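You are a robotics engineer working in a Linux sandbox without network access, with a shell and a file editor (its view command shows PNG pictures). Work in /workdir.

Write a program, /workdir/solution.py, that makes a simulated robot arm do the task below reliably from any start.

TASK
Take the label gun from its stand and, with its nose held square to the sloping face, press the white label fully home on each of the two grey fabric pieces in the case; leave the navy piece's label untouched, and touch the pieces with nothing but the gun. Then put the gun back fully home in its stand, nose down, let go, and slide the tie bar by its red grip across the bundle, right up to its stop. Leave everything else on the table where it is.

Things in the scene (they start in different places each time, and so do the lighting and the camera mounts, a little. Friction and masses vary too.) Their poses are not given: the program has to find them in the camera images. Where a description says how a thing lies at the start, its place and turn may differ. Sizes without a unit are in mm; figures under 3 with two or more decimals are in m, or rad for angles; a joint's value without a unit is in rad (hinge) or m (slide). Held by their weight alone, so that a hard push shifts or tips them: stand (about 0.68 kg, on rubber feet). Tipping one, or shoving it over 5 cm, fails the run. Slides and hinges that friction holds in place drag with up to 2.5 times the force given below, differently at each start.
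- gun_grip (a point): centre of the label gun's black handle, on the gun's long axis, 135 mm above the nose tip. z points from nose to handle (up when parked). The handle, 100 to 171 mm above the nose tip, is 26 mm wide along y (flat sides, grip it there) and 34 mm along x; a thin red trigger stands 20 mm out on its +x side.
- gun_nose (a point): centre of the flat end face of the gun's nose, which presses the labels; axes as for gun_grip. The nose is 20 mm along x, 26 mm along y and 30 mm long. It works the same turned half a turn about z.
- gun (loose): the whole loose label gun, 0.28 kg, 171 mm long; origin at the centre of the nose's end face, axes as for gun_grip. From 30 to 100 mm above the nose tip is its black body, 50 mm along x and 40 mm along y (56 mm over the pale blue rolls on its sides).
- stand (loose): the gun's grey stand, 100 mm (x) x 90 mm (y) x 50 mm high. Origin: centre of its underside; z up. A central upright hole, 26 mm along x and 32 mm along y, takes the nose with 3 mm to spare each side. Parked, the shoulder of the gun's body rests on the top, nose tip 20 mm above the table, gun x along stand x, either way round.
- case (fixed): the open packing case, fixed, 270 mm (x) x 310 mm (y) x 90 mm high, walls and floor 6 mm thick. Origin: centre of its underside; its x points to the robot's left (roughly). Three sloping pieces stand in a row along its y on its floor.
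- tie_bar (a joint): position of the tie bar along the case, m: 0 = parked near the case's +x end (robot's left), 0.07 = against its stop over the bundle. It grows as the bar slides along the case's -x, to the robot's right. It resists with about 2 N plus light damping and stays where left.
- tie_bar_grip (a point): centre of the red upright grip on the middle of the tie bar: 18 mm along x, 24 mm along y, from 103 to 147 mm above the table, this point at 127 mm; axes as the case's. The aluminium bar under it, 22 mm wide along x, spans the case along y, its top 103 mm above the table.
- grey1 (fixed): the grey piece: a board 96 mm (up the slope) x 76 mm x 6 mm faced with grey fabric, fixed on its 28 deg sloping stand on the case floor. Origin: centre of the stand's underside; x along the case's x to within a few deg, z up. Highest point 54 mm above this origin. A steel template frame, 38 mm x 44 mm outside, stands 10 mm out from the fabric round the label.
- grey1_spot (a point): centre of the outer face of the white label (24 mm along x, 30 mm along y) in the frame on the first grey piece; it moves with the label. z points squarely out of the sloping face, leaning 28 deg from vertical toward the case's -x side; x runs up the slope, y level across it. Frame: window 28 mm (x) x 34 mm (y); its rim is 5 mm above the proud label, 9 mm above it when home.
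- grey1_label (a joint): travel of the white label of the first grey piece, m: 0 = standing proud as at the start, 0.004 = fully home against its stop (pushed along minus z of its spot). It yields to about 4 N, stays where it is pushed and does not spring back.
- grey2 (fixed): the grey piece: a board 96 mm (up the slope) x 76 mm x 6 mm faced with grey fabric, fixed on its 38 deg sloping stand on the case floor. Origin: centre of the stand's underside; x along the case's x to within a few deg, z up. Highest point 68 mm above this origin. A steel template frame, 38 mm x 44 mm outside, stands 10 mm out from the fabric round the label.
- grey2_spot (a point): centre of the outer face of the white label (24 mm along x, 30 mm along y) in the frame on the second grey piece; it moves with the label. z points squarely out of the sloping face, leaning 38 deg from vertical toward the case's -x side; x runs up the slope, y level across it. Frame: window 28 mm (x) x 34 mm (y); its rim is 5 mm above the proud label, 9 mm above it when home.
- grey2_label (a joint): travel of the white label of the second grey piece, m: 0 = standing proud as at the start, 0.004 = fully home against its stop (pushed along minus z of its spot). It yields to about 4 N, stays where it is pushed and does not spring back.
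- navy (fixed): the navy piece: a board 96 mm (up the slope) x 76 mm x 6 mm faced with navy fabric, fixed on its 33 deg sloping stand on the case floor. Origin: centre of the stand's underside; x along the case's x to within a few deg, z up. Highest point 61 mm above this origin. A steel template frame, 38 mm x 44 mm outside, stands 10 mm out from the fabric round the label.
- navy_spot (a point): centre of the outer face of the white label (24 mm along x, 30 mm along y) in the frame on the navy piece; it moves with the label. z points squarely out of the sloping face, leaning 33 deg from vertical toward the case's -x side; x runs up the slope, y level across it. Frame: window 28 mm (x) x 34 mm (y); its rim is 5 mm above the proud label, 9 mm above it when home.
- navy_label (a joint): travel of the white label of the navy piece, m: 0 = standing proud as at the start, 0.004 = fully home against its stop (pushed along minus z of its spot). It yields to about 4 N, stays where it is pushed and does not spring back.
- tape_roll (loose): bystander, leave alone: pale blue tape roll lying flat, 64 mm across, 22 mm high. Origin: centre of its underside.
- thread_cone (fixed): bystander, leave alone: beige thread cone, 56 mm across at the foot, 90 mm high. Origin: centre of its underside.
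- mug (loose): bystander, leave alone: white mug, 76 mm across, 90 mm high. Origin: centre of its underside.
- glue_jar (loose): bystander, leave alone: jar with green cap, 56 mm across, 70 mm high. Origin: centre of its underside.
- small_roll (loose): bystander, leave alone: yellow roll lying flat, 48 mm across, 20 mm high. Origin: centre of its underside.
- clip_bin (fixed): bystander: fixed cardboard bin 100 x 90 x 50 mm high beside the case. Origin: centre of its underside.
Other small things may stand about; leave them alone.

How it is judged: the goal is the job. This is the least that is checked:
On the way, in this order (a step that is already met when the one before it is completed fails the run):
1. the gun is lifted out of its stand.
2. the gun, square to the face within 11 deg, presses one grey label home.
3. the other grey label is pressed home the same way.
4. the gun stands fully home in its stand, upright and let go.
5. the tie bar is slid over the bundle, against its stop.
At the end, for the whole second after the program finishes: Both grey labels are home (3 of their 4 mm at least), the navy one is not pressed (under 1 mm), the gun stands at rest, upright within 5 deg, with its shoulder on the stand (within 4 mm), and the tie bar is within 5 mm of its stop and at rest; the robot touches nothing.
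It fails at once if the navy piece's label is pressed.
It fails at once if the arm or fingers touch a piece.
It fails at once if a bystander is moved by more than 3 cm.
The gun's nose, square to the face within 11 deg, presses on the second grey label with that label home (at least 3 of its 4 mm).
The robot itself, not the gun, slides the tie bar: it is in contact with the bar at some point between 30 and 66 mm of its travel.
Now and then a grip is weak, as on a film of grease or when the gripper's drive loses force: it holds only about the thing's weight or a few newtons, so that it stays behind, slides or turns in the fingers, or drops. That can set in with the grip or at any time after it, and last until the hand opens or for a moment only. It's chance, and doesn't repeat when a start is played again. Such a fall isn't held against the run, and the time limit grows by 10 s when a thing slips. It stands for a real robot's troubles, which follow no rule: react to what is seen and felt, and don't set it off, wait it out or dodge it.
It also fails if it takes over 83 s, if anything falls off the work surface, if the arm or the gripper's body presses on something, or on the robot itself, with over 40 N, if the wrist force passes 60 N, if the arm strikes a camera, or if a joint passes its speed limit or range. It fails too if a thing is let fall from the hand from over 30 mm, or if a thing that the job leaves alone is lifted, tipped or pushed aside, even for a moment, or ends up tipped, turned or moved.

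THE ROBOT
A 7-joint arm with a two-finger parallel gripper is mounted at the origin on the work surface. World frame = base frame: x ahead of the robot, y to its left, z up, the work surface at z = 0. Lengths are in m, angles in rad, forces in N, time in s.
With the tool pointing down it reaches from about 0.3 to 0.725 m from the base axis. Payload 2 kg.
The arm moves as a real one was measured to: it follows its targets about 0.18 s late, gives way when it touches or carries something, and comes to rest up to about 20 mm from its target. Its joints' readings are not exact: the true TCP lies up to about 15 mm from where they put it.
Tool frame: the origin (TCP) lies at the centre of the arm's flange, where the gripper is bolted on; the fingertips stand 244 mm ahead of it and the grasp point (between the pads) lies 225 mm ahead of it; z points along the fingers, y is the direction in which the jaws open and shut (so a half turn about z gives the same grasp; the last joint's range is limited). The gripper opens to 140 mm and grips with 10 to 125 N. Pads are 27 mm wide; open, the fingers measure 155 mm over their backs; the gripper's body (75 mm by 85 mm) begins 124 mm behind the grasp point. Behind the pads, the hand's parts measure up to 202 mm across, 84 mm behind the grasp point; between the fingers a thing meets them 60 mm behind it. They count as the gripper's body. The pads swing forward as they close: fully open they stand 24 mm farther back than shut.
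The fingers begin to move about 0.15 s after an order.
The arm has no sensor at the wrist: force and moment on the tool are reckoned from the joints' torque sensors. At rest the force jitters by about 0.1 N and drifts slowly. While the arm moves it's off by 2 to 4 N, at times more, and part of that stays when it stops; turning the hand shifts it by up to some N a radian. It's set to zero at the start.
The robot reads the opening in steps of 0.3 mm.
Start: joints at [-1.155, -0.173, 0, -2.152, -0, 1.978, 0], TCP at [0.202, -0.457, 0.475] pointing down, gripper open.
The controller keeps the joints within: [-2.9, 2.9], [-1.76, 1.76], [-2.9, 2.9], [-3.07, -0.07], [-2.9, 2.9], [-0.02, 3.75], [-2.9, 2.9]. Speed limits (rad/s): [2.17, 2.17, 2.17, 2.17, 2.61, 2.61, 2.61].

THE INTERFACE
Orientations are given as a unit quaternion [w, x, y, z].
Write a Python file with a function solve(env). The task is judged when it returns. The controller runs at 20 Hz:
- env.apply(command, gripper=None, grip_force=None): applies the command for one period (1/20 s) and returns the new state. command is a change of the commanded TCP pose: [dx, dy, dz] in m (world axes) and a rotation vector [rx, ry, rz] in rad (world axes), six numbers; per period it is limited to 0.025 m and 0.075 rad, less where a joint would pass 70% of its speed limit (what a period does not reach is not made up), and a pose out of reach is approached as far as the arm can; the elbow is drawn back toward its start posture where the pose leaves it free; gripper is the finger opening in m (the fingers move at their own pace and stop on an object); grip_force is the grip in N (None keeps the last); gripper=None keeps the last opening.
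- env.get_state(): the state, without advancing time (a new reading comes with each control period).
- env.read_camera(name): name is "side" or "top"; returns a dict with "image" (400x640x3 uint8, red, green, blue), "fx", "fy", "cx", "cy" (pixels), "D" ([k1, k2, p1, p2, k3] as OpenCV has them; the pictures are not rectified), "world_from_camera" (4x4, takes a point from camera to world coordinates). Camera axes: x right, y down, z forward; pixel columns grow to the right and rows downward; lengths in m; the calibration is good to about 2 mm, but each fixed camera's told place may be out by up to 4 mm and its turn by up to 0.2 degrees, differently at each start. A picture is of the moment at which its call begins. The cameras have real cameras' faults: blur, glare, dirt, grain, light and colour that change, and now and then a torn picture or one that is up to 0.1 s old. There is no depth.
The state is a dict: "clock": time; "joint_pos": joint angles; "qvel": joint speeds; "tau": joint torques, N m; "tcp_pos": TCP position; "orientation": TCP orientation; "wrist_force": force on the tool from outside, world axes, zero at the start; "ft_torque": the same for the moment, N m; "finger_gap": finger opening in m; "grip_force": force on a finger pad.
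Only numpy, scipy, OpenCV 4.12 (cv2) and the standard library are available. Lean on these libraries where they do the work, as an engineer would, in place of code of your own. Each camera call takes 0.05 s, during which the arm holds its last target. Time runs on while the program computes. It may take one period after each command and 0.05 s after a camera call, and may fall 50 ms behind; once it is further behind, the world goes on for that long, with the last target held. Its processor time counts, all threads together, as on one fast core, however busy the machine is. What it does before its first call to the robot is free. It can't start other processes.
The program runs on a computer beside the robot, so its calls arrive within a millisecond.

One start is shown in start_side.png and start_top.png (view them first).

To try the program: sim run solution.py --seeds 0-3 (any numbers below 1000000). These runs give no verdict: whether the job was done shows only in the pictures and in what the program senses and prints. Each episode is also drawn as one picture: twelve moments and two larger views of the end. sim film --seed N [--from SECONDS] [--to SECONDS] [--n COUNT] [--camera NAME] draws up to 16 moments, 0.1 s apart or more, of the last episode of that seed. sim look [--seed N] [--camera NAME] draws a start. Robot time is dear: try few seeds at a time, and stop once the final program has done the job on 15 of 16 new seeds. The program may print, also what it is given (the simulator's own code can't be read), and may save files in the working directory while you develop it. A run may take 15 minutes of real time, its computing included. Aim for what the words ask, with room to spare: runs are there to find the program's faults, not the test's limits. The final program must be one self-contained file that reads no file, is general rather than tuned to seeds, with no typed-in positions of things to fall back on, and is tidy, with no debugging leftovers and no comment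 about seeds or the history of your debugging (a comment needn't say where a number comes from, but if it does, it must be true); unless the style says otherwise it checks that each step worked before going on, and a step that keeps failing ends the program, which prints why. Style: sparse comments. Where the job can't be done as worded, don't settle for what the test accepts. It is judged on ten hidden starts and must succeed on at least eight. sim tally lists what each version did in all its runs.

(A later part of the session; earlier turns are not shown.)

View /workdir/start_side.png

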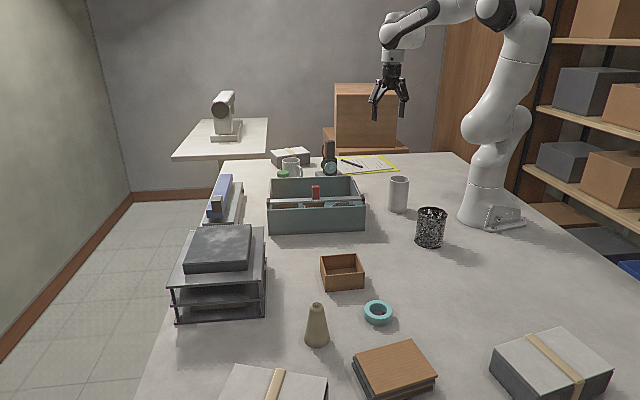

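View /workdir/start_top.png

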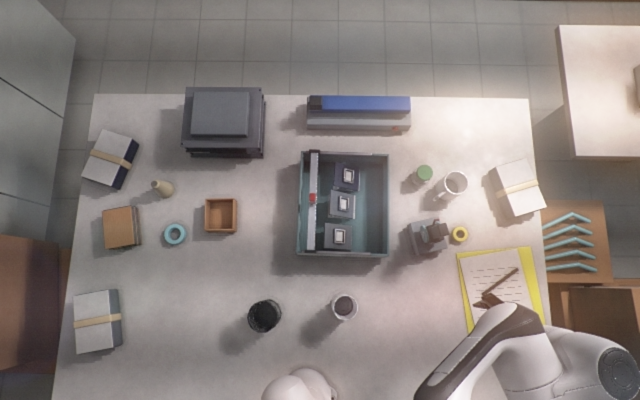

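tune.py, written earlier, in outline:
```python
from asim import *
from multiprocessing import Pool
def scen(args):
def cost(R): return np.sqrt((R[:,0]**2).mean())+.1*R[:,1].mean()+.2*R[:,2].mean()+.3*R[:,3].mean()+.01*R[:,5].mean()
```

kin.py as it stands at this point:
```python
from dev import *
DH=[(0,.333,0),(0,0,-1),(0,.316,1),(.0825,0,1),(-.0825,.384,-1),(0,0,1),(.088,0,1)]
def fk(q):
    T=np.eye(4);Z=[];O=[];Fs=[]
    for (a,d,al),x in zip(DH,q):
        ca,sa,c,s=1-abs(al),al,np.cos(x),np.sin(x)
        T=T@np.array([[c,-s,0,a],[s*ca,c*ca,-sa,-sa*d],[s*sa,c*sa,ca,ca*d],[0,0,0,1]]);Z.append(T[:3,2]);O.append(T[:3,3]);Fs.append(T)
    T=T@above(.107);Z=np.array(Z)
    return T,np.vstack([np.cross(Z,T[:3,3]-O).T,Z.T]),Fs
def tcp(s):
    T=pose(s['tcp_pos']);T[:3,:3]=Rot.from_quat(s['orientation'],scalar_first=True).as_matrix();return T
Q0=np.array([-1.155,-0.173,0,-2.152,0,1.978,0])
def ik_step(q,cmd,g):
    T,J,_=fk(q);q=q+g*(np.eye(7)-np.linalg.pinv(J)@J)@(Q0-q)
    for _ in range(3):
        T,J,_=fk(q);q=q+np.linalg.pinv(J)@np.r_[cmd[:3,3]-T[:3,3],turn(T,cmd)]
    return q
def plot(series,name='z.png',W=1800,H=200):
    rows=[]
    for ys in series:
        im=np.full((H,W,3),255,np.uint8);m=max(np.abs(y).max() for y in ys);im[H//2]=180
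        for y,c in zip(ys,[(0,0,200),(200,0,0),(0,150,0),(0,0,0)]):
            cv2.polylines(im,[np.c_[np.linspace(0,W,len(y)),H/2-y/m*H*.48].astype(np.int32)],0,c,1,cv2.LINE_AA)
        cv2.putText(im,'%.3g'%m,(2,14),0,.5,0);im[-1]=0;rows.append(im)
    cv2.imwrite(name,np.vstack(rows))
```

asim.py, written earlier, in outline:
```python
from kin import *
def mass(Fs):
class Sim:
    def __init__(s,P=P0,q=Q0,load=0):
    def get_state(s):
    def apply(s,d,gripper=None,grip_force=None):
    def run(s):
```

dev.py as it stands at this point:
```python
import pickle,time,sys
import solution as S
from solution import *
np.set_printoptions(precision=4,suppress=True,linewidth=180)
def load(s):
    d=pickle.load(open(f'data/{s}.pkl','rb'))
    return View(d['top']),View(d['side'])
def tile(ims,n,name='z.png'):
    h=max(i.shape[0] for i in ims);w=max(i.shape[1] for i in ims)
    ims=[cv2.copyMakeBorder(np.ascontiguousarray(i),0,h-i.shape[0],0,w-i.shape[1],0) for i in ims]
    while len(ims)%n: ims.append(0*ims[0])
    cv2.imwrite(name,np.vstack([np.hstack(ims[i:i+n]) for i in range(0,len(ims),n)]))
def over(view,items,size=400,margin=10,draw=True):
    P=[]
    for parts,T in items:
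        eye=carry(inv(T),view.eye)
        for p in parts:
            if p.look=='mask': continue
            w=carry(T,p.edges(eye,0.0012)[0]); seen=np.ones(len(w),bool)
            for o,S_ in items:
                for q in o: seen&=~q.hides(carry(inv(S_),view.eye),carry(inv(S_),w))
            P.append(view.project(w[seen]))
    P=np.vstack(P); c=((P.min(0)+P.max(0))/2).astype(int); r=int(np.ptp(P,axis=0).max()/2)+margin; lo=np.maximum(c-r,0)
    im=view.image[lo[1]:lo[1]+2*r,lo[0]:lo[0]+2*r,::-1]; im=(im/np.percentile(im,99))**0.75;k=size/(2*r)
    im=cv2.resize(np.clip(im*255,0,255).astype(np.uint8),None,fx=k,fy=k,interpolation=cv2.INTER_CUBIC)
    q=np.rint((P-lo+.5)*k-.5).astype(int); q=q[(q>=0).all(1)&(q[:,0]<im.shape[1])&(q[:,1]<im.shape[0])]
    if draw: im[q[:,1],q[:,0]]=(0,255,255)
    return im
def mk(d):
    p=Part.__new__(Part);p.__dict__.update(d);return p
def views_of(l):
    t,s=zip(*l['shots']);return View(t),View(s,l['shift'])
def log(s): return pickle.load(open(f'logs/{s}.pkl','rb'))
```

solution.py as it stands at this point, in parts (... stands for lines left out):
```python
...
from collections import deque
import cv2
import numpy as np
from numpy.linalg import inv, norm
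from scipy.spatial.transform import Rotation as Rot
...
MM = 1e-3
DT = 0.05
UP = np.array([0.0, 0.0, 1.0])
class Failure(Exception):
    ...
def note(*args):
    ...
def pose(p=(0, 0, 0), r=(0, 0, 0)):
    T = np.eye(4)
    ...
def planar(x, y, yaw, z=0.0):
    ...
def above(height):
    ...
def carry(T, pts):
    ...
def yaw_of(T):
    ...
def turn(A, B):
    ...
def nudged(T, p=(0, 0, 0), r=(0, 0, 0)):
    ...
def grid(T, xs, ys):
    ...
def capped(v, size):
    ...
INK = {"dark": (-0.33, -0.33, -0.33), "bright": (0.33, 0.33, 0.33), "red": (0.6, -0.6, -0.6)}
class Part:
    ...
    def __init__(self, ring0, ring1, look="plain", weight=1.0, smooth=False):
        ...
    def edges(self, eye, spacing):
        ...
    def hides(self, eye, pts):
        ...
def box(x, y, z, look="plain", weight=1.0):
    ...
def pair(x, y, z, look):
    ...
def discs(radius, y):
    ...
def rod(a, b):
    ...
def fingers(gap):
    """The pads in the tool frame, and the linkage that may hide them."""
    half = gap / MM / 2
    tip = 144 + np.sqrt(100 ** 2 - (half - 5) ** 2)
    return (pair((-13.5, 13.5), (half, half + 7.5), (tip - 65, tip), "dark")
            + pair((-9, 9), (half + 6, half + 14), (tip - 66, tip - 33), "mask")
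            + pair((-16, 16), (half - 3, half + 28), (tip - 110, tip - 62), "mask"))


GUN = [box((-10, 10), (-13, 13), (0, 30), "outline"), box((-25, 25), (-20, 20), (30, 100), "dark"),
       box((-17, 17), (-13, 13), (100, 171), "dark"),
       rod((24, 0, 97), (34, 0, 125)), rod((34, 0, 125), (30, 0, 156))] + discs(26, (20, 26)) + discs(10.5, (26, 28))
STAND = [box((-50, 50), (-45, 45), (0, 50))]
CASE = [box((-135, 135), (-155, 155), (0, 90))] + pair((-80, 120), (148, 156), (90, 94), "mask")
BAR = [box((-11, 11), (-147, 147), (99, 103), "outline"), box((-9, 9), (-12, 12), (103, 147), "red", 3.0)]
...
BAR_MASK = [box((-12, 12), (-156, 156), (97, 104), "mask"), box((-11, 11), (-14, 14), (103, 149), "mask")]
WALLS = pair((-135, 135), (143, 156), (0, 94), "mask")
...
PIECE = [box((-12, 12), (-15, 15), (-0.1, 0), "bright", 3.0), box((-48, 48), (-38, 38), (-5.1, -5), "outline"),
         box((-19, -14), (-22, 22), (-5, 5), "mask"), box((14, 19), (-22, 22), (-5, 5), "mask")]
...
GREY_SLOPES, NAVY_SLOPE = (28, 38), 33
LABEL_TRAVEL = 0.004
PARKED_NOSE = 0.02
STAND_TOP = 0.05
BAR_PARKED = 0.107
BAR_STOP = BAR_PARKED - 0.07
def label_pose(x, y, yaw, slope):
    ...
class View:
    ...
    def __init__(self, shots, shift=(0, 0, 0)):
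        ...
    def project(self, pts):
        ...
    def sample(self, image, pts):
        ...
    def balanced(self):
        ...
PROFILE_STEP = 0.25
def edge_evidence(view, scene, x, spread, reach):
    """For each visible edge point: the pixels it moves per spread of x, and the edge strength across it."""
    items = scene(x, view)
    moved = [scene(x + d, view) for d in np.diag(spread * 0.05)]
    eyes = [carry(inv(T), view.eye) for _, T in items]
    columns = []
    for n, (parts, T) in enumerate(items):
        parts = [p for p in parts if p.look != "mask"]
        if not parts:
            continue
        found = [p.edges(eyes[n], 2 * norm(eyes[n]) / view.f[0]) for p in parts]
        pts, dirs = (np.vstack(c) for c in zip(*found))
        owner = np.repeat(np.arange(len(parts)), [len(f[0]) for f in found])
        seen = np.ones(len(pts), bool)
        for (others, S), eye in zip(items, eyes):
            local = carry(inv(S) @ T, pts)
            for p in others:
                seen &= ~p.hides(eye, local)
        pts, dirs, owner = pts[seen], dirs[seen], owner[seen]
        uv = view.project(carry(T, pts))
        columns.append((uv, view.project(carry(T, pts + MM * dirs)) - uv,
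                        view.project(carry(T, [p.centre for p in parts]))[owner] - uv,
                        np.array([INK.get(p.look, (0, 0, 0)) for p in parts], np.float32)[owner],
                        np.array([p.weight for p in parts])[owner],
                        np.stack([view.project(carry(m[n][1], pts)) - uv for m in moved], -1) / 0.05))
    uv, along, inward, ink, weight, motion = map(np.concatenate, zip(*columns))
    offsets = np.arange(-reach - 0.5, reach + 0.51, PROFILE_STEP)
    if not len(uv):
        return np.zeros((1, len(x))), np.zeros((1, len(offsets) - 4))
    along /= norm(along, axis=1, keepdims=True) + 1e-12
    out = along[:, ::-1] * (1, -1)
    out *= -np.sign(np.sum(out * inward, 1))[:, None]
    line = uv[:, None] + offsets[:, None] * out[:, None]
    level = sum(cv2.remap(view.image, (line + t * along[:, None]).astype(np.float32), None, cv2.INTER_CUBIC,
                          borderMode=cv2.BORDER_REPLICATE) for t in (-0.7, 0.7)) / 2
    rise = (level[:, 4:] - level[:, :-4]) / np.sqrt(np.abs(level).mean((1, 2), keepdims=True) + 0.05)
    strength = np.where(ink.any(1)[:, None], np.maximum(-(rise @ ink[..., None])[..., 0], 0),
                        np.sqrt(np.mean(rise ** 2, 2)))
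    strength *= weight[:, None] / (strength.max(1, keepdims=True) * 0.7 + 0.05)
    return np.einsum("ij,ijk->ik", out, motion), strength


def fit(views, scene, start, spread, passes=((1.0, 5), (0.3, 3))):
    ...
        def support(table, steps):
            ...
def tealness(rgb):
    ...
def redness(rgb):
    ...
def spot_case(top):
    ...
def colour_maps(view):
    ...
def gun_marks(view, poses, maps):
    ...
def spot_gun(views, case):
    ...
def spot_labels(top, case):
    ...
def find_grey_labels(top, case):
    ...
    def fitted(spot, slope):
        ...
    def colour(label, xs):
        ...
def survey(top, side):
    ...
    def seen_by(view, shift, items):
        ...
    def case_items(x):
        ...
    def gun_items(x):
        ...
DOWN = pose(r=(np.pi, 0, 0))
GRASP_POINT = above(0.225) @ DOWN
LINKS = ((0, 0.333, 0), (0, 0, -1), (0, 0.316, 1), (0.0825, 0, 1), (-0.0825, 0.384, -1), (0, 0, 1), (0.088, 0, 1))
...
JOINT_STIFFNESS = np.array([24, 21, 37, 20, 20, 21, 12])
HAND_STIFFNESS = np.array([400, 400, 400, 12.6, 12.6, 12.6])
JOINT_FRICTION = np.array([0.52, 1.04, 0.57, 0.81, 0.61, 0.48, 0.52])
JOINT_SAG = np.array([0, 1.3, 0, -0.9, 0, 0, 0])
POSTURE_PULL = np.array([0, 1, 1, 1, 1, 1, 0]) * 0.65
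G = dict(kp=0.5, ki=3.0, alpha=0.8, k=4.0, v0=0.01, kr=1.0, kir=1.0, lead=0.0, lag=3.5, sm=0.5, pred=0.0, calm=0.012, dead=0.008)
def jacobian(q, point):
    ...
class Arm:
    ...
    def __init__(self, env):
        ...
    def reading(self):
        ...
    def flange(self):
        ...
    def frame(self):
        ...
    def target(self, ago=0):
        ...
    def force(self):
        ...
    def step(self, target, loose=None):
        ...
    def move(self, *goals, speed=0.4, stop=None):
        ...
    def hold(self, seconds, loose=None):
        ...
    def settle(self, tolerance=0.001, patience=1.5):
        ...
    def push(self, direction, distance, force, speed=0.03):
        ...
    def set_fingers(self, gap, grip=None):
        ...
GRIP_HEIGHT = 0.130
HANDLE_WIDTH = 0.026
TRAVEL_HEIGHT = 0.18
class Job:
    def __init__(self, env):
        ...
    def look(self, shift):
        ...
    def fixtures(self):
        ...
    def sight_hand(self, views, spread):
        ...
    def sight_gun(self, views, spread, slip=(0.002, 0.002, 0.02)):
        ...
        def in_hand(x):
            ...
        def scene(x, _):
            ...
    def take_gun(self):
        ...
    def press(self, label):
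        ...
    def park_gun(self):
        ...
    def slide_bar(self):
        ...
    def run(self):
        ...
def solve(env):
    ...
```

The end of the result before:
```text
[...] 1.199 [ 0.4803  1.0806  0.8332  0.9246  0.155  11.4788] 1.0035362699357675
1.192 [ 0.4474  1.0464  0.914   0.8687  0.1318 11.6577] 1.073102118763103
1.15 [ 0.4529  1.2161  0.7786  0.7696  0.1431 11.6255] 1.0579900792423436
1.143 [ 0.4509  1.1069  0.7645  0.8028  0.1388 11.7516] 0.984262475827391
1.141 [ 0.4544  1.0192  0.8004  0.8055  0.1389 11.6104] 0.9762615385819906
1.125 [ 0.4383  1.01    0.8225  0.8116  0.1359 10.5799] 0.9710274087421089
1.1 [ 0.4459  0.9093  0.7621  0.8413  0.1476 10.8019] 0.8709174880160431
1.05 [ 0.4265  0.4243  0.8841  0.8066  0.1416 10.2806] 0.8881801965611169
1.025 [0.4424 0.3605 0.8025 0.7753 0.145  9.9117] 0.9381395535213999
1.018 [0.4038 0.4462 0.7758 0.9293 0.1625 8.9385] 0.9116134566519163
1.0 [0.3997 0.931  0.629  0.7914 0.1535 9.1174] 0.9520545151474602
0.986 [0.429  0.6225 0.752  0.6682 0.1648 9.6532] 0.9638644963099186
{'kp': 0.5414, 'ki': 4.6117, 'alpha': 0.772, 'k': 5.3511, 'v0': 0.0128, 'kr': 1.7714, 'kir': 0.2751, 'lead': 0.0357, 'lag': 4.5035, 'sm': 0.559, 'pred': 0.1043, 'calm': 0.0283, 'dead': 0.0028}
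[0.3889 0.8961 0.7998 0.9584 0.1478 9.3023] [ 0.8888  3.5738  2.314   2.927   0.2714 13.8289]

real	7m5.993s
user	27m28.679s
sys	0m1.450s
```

```bash
cd /workdir; cat > t9.py <<'E'
from tune import *
G=dict(S.G)
for k in range(16):
    r=scen((G,k))
    if r[1]>50: print(k,r);bad=k
old=Arm.step
def st(self,T,loose=None):
    old(self,T,loose);n[0]+=1
    if n[0]%4==0 and n[0]<100:print(self.state['joint_pos'],self.env.qc-self.env.q)
n=[0];Arm.step=st;scen((G,bad))
E
export OMP_NUM_THREADS=1 OPENBLAS_NUM_THREADS=1; python3 t9.py
python3 - <<'E'
s=open('solution.py').read()
old=s[s.index("        seen = np.ones(len(pts), bool)\n"):s.index("    offsets = np.arange(-reach")]
new='''        dark = np.array([p.look == "dark" for p in parts])[owner]
        out = np.cross(dirs, eyes[n] - pts)
        out *= (np.sign(np.sum(out * (pts - np.array([p.centre for p in parts])[owner]), 1)) / norm(out, axis=1))[:, None]
        beyond = pts + 0.003 * out + 0.3 * (pts - eyes[n])
        seen = np.ones(len(pts), bool)
        for (others, S), eye in zip(items, eyes):
            local, behind = carry(inv(S) @ T, pts), carry(inv(S) @ T, beyond[dark])
            for p in others:
                seen &= ~p.hides(eye, local)
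                if p.look in ("dark", "linkage"):
                    seen[dark] &= ~p.hides(eye, behind)
        pts, dirs, out, owner = pts[seen], dirs[seen], out[seen], owner[seen]
        uv = view.project(carry(T, pts))
        columns.append((uv, view.project(carry(T, pts + MM * dirs)) - uv, view.project(carry(T, pts + MM * out)) - uv,
                        np.array([INK.get(p.look, (0, 0, 0)) for p in parts], np.float32)[owner],
                        np.array([p.weight for p in parts])[owner],
                        np.stack([view.project(carry(m[n][1], pts)) - uv for m in moved], -1) / 0.05))
    uv, along, outward, ink, weight, motion = map(np.concatenate, zip(*columns))
'''
s=s.replace(old,new).replace("out *= -np.sign(np.sum(out * inward, 1))","out *= np.sign(np.sum(out * outward, 1))")
s=s.replace('if p.look != "mask"]','if p.look not in ("mask", "linkage")]')
s=s.replace('(tip - 66, tip - 33), "mask")','(tip - 66, tip - 33), "linkage")').replace('(tip - 110, tip - 62), "mask")','(tip - 110, tip - 62), "linkage")')
open('solution.py','w').write(s)
E
cat > t10.py <<'E'
from dev import *
from kin import tcp
ims=[]
for sd in (0,6):
    L=log(sd);tool=L['looks'][4]['tool']
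    for l in L['looks'][4:10]:
        V=views_of(l);j=l['job'];fl=pose(l['error'])@tcp(l['state']);parts=fingers(l['state']['finger_gap']);pv=above(.13)
        fx=[(WALLS,j['case']),(BAR_MASK,j['case']@pose((j['bar'],0,0)))]
        def scene(x,_):
            hand=nudged(fl@tool,x[:3],x[6:])@inv(tool)
            return [(parts,hand),(GUN,hand@tool@pv@pose((x[3],0,x[4]),(0,x[5],0))@inv(pv))]+fx
        lab=min(j['labels'],key=lambda T:norm((T-fl@tool)[:3,3]))
        for slip in ((.002,.002,.03),(1e-5,1e-5,1e-5)):
            x,q=fit(V,scene,np.zeros(9),(.005,.005,.005,*slip,.01,.01,.01),((1,8),(.4,3),(.2,3)))
            g=scene(x,0)[1][1];print(sd,round(l['state']['clock'],1),'err',(x[:3]+l['error'])*1000,x[3:],q,'in label',(inv(lab)@g)[:3,3]*1000)
        ims+=[over(v,scene(x,0),330) for v in V]
tile(ims,6)
E
python3 t10.py
```

View /workdir/z.png

```text
10 [  10.      305.3839  989.2818 1396.0862  365.6777 2860.5452]
[-0.6324  0.9464  0.3479 -0.574   0.3069  1.1435 -2.0244] [ 0.0319  0.1387  0.0768  0.2681 -0.0796 -0.1132  0.0627]
[-0.6367  0.9843  0.4263 -0.5089  0.2234  1.1066 -2.0095] [ 0.0009  0.0762  0.1369  0.1386 -0.1144 -0.0456  0.0683]
[  8.2196   1.201  -12.5341  -2.6869   9.8068  -4.3651  -5.6447] [  31.9481 -194.7091  -52.2246  -11.2273  104.878   -43.6594  197.0456]
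[ 46.3866 -90.5669 -56.1928 -10.1279  96.5809 -42.9624 136.2048] [  33.7742 -106.0061  -13.8662  -27.6618   11.0567    2.0349   41.0067]
[  87.793  -187.8904  -78.0146  -25.3424  100.2947  -41.0429  186.8644] [-2.3337  0.9834  3.3327 -9.6737 -0.1305 11.0334 19.0144]
[ 101.4448 -204.8106  -85.155   -34.5339   87.8805  -33.219   201.7359] [  4.3079  23.872   -3.9745 -19.4915   3.8958   3.7714 -21.0928]
[  78.743  -180.5632 -201.2902  -56.5009  228.0459  -42.9152  151.0621] [-158.5697   26.1373 -274.7265    2.9766  235.7198   19.0762 -164.2973]
[ -49.4073 -145.5695 -481.0482  -58.7573  497.1346  -28.2614    3.3945] [106.551   -1.3494 134.8583  -1.435  -32.1624  25.307    2.0452]
[ -40.1004 -124.8127 -370.0229  -54.86    487.5908    0.2628  -42.0128] [ 62.5259 -12.0933  78.3393  -0.3886  20.4985   4.3571  -4.034 ]
[  30.2029 -123.2554 -279.6684  -52.6105  514.9668    6.9647  -38.7419] [  9.2822 -14.0502 -15.9628   8.3826 -10.2785 -17.9098   4.562 ]
[  44.4856 -125.8653 -282.1556  -38.2609  497.3084   -8.7514  -26.0418] [-12.9547   7.6864  11.0943 -11.0043 -26.5182   2.4459   8.1138]
[  32.9455 -123.1176 -271.3454  -40.4386  466.6388   -8.298   -27.7391] [-47.4329  10.8512  36.1752 -24.8933   2.7219   9.1925  -3.7117]
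[  -3.8153 -117.5627 -259.1814  -58.9844  461.8095   -8.3701  -20.8092] [-18.2718   1.75    -5.3634 -11.767   -7.5585  -3.443   21.1338]
[ -28.1456 -113.9836 -258.0958  -71.7558  451.667    -9.7889   -5.7507] [ 12.0369 -24.5269  10.7984   8.2981 -16.357   -4.7145  -7.8306]
[ -18.9845 -126.9941 -217.7034  -75.5104  427.9416   -2.37    -27.4914] [ 48.6562   5.6585  61.1674  -8.7193 -24.5548   2.3383 -49.4167]
[  24.9393 -130.9205 -153.2337  -78.3486  396.8465    4.432   -68.8452] [ -0.5735  12.0637  -0.9978   1.6004  -6.5209  -0.9375 -20.1366]
[  21.1224 -119.6032 -177.9345  -74.546   412.0788    4.647   -87.4336] [ 14.6586  39.8261   2.7501 -11.0251  38.4655 -33.9151 -58.257 ]
[  20.5254  -93.536  -184.0021  -73.6045  438.6628  -20.5959 -122.8973] [ 16.6324  17.7742   8.0617   2.3794  -3.7472  -8.7739 -22.667 ]
[  34.5819  -75.9325 -173.0106  -72.5206  433.5389  -28.9919 -144.3131] [ -9.1326  -3.5201  19.5495   1.4641 -10.2467  -2.0654   5.5332]
[ -40.8061 -103.5529 -126.9851  -58.8665  440.282   -52.9384 -147.3997] [ 5.1296  3.6632 -1.575   0.1833  4.2989 -1.4949  4.0958]
[ -36.1719 -101.8027 -128.8821  -58.3643  444.7221  -53.3336 -145.8233] [ -3.7525   3.721    5.8532  -0.5202 -14.1654   3.0781  -0.8476]
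[ -31.8528  -95.6823 -126.6268  -61.3912  415.1899  -59.3555 -145.4859] [ 17.6557  12.7512 -10.8777 -33.8913  29.6218 -29.5221  40.0099]
[ -16.9859  -81.2906 -125.1089  -87.15    439.1062  -87.0224 -124.4932] [ -9.0195  -8.9199  22.9464 -15.9183   5.7983  -5.057    4.2408]
[ -22.1323  -86.2717 -108.1972 -103.0242  438.1136  -89.7018 -101.3093] [ 11.9568 -11.6791 -24.4679 -11.9364 -33.9338  15.3547  38.8359]
0 16.5 err [8.5564 5.3799 3.1779] [-0.0014 -0.0007 -0.057   0.0051 -0.0065  0.0045] [0.1999 0.3346] in label [  9.1657 -12.6896  36.3583]
0 16.5 err [9.1778 6.9434 3.9502] [ 0.      0.     -0.      0.0094 -0.009  -0.    ] [0.1677 0.3327] in label [  5.003  -13.0111  36.6321]
0 18.8 err [10.0037  4.0677  3.4413] [-0.0007 -0.0004 -0.0434  0.0036 -0.0133  0.0099] [0.2279 0.4128] in label [ 4.0215 -3.4072 13.5095]
0 18.8 err [10.6731  6.7729  5.1388] [ 0.      0.      0.      0.0077 -0.0171  0.0072] [0.2043 0.4108] in label [ 2.2897 -3.5409 13.6678]
0 22.5 err [9.1725 5.2205 3.1886] [-0.0007  0.0001 -0.0552  0.0045 -0.0105  0.0097] [0.2426 0.4279] in label [ 6.2226 -1.935   1.32  ]
0 22.5 err [9.5432 6.3082 4.4739] [ 0.     -0.      0.     -0.0012 -0.0102  0.008 ] [0.2232 0.4211] in label [ 1.4558 -2.1735  1.1159]
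0 25.8 err [11.1251  5.6399  6.011 ] [-0.0002  0.0003 -0.0281 -0.0008 -0.0171  0.0025] [0.1949 0.3163] in label [ 8.8405  3.817  35.6064]
0 25.8 err [11.2963  7.2557  7.4165] [ 0.     -0.      0.     -0.0004 -0.0157  0.0015] [0.1966 0.3013] in label [ 7.5375  3.7999 35.1004]
0 28.1 err [9.5494 6.6781 7.5844] [ 0.0012 -0.0004 -0.0003 -0.0018 -0.008   0.0009] [0.1963 0.3834] in label [5.8324 2.9563 8.6792]
0 28.1 err [9.765  7.6825 8.2284] [-0.     -0.      0.     -0.0009 -0.0085 -0.0009] [0.1899 0.3825] in label [5.7897 2.8865 8.8136]
0 31.1 err [9.973  6.34   8.5363] [ 0.0021 -0.      0.0075 -0.0021 -0.0098  0.0012] [0.1914 0.3595] in label [ 2.6286 -1.8133  3.0136]
0 31.1 err [10.1868  7.3378  9.2682] [-0.      0.      0.     -0.003  -0.0089 -0.0005] [0.1707 0.3573] in label [ 2.7839 -1.8714  2.9281]
6 14.0 err [5.554  6.4957 6.0753] [ 0.0033 -0.0004  0.0446 -0.006  -0.007  -0.008 ] [0.2062 0.3991] in label [-0.3595 -0.1615 37.7853]
6 14.0 err [5.6944 6.4159 5.419 ] [-0.     -0.      0.     -0.0058 -0.0095 -0.009 ] [0.1531 0.412 ] in label [ 1.7665 -0.3284 37.4855]
6 16.4 err [ 4.7036 11.2076  7.7464] [-0.0002  0.0012  0.0629 -0.0096  0.0035 -0.0037] [0.2292 0.4733] in label [ 0.0252  2.8637 12.9269]
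6 16.4 err [4.8439 7.9548 6.3034] [ 0.      0.     -0.     -0.0126  0.0013 -0.0032] [0.189  0.4401] in label [ 4.8491  2.6395 11.9043]
6 19.6 err [3.9775 7.7288 5.6954] [ 0.0022  0.0001  0.055  -0.0063  0.0006 -0.0025] [0.2351 0.432 ] in label [1.0816 2.5073 2.6818]
6 19.6 err [3.9818 7.0818 5.018 ] [ 0.     -0.      0.     -0.0084  0.0001 -0.0017] [0.1945 0.4238] in label [5.1328 2.4723 2.4176]
6 22.3 err [6.6463 4.7287 4.9454] [-0.0003 -0.0013 -0.0141  0.003  -0.0061 -0.0108] [0.2671 0.3327] in label [ 4.9854 -0.5883 33.3539]
6 22.3 err [6.6188 6.2806 4.7147] [ 0.     -0.     -0.      0.0075 -0.0055 -0.0109] [0.2611 0.3195] in label [ 4.4108 -0.5282 33.3822]
6 24.5 err [ 8.3254 -0.4139  2.7624] [-0.0006 -0.0009 -0.0144  0.0042 -0.0131 -0.0121] [0.2534 0.3765] in label [ 1.8472 -3.9922 14.363 ]
6 24.5 err [8.3902 1.0344 2.4578] [-0.      0.      0.      0.0002 -0.0116 -0.0112] [0.239 0.359] in label [ 1.4718 -4.0295 14.0152]
6 28.2 err [5.777  2.5913 3.1848] [-0.0003 -0.0002 -0.0013  0.0003 -0.0062 -0.0039] [0.2729 0.3749] in label [6.6058 1.0293 2.9576]
6 28.2 err [5.775  2.5235 2.9201] [ 0.     -0.      0.      0.0003 -0.0061 -0.004 ] [0.2736 0.3742] in label [6.5364 1.032  2.9595]
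```

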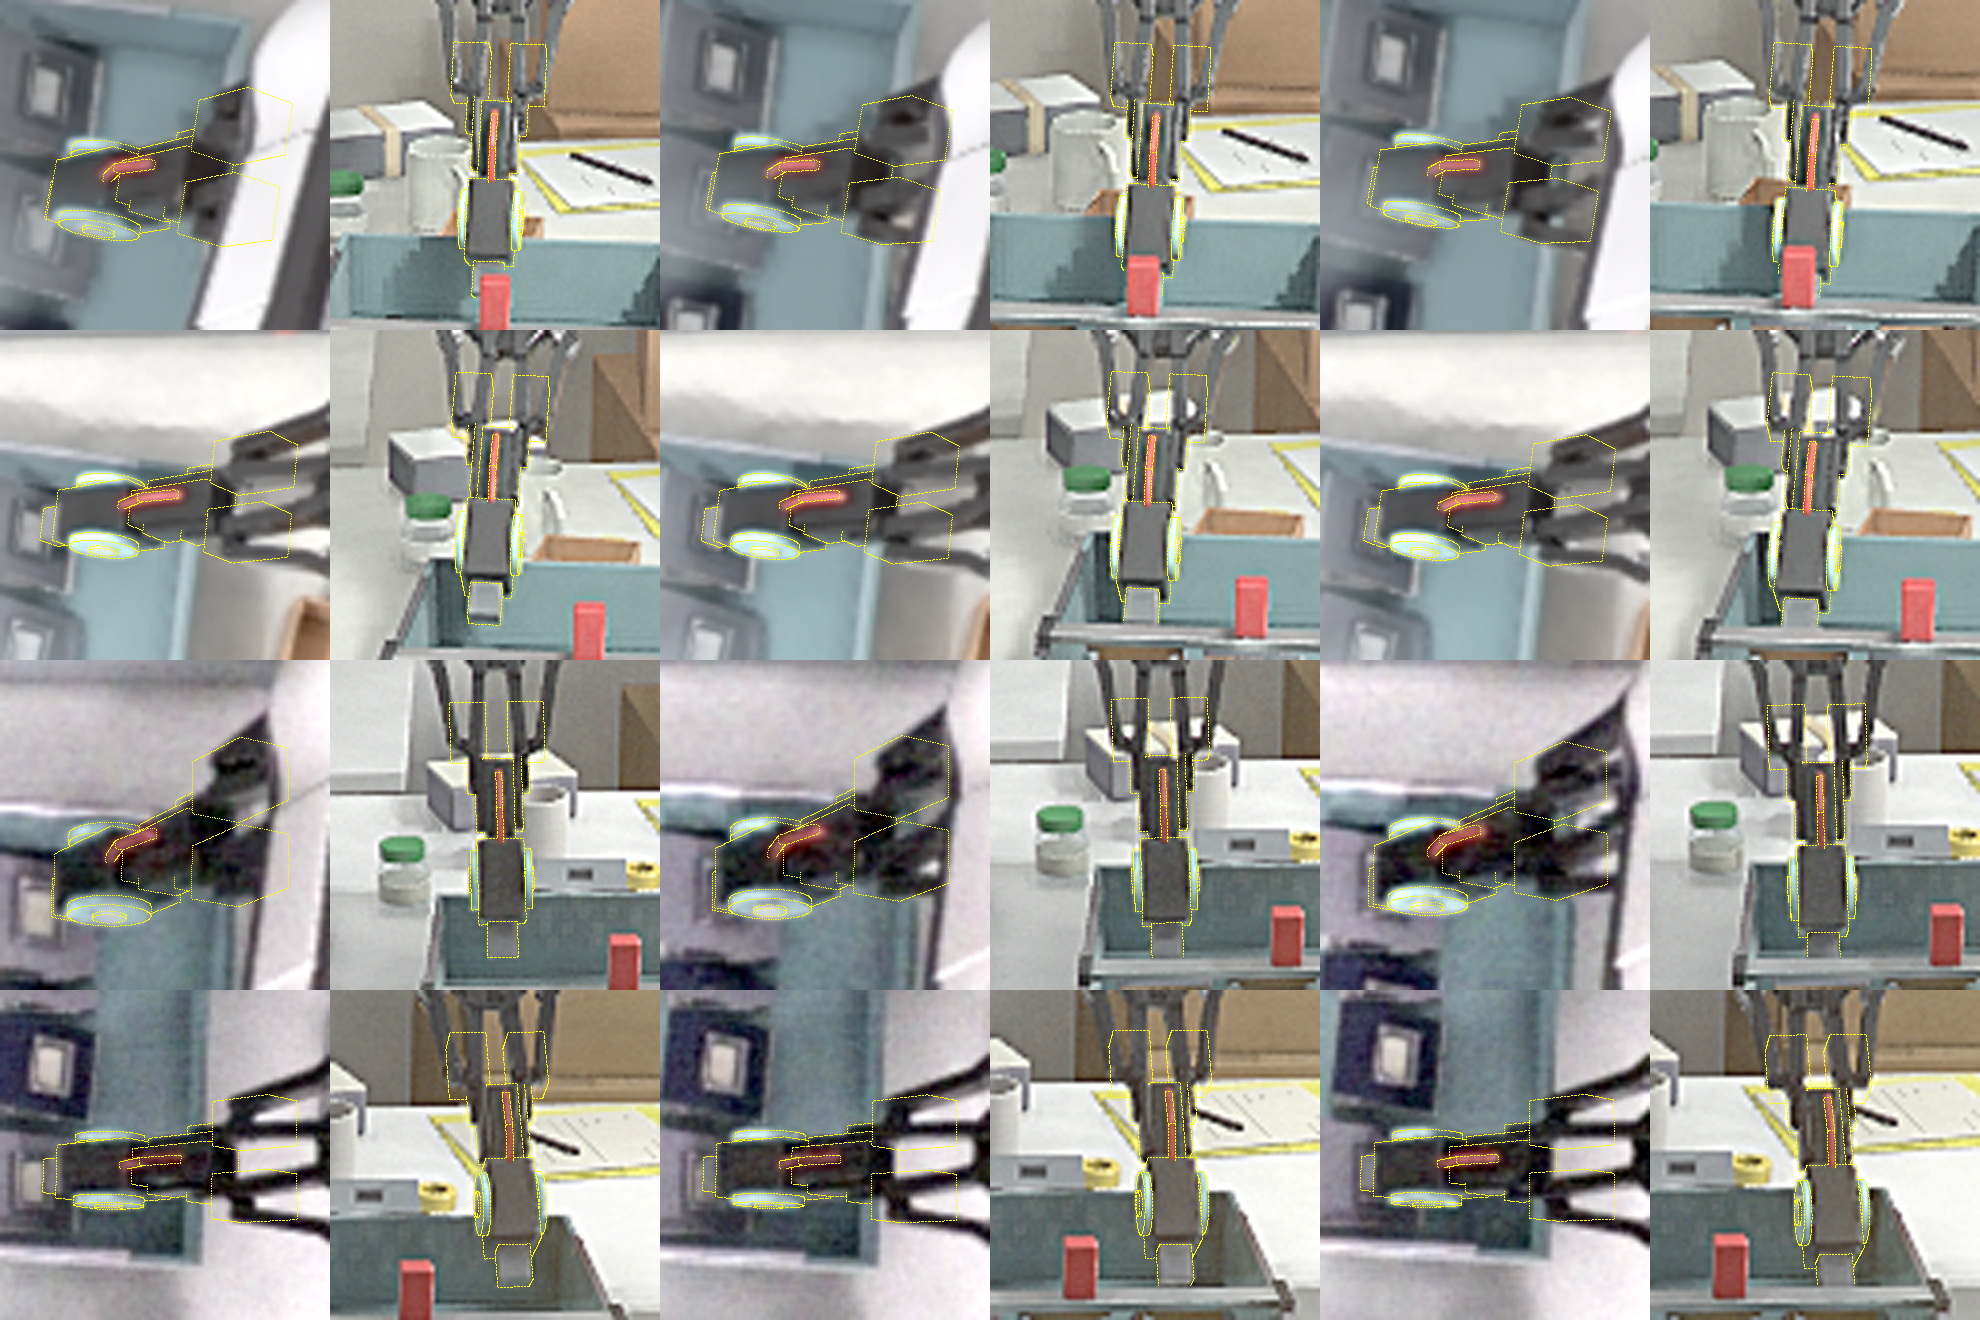

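```bash
cd /workdir; sed -i "s/if p.look=='mask': continue/if p.look in ('mask','linkage'): continue/" dev.py
cat > t11.py <<'E'
from asim import *
def wrist(T):
    o=carry(T,(0,0,-.107))-[0,0,.333];z=T[:3,2];a=o@z;return np.hypot(a,norm(o-a*z)-.088)
for s in range(28):
    top,side=load(s);r=survey(top,side);L=find_grey_labels(top,r[0])
    print(s,r[0][:2,3],[(l[:2,3],[round(wrist(nudged(l@above(h),dz*UP)@above(.355)@DOWN),3) for h,dz in((0,0),(.03,0),(.03,.1))]) for l in L if l[0,3]>.6])
E
python3 t11.py
cat > t10.py <<'E'
from dev import *
from kin import tcp
ims=[]
for sd,ks in ((0,(6,9)),(6,(6,9))):
    L=log(sd);tool=L['looks'][4]['tool']
    for k in ks:
        l=L['looks'][k]
        V=views_of(l);j=l['job'];fl=pose(l['error'])@tcp(l['state']);parts=fingers(l['state']['finger_gap'])
        fx=[(WALLS,j['case']),(BAR_MASK,j['case']@pose((j['bar'],0,0)))]
        def scene(x,_):
            hand=nudged(fl@tool,x[:3],x[3:])@inv(tool)
            return [(parts,hand),(GUN,hand@tool)]+fx
        x,q=fit(V,scene,np.zeros(6),(.005,.005,.005,.01,.01,.01),((1,8),(.4,3),(.2,3)))
        ims+=[over(v,scene(x,0),520,6,d) for v in V for d in (0,1)]
tile(ims,4)
E
python3 t10.py
```

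View /workdir/z.png

```text
0 [ 0.5435 -0.0365] [(array([ 0.638 , -0.0553]), [np.float64(0.602), np.float64(0.613), np.float64(0.639)])]
1 [0.5218 0.0852] [(array([0.6181, 0.0949]), [np.float64(0.617), np.float64(0.63), np.float64(0.656)])]
2 [0.5804 0.0041] [(array([ 0.6748, -0.0065]), [np.float64(0.603), np.float64(0.611), np.float64(0.643)])]
3 [ 0.5693 -0.0739] []
4 [ 0.5803 -0.0278] [(array([ 0.6749, -0.0341]), [np.float64(0.622), np.float64(0.632), np.float64(0.662)])]
5 [ 0.5434 -0.0801] []
6 [ 0.5492 -0.0323] [(array([ 0.6409, -0.0456]), [np.float64(0.618), np.float64(0.63), np.float64(0.661)])]
7 [0.5808 0.0291] []
8 [0.5678 0.0379] [(array([0.6608, 0.0462]), [np.float64(0.636), np.float64(0.647), np.float64(0.672)])]
9 [ 0.5396 -0.0674] [(array([ 0.6344, -0.0567]), [np.float64(0.684), np.float64(0.699), np.float64(0.723)])]
10 [ 0.5929 -0.0108] [(array([ 0.6889, -0.0188]), [np.float64(0.624), np.float64(0.632), np.float64(0.663)])]
11 [ 0.5309 -0.0589] [(array([ 0.6211, -0.0766]), [np.float64(0.597), np.float64(0.608), np.float64(0.634)])]
12 [0.5641 0.0386] [(array([0.6687, 0.0332]), [np.float64(0.595), np.float64(0.604), np.float64(0.635)])]
13 [0.5959 0.028 ] []
14 [ 0.5681 -0.0248] []
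15 [0.555  0.0101] [(array([ 0.6475, -0.0132]), [np.float64(0.602), np.float64(0.613), np.float64(0.638)])]
16 [ 0.5403 -0.0528] [(array([ 0.6352, -0.0724]), [np.float64(0.625), np.float64(0.637), np.float64(0.669)])]
17 [ 0.5883 -0.0969] [(array([ 0.6852, -0.1009]), [np.float64(0.709), np.float64(0.722), np.float64(0.745)])]
18 [ 0.5961 -0.0278] [(array([ 0.6879, -0.0394]), [np.float64(0.662), np.float64(0.673), np.float64(0.697)])]
19 [ 0.5775 -0.0519] [(array([ 0.6693, -0.0647]), [np.float64(0.635), np.float64(0.646), np.float64(0.676)])]
20 [ 0.5734 -0.0679] [(array([ 0.6685, -0.0823]), [np.float64(0.694), np.float64(0.708), np.float64(0.731)])]
21 [ 0.5341 -0.0427] []
22 [ 0.5794 -0.0435] [(array([ 0.6753, -0.0495]), [np.float64(0.67), np.float64(0.682), np.float64(0.712)])]
23 [ 0.5542 -0.0121] [(array([ 0.6485, -0.0227]), [np.float64(0.619), np.float64(0.63), np.float64(0.656)])]
24 [0.5338 0.0068] [(array([0.6285, 0.0007]), [np.float64(0.606), np.float64(0.617), np.float64(0.643)])]
25 [ 0.6024 -0.0967] [(array([ 0.6004, -0.1081]), [np.float64(0.602), np.float64(0.614), np.float64(0.647)])]
26 [ 0.5849 -0.035 ] []
27 [ 0.5401 -0.0258] [(array([ 0.633 , -0.0384]), [np.float64(0.604), np.float64(0.615), np.float64(0.647)])]
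```

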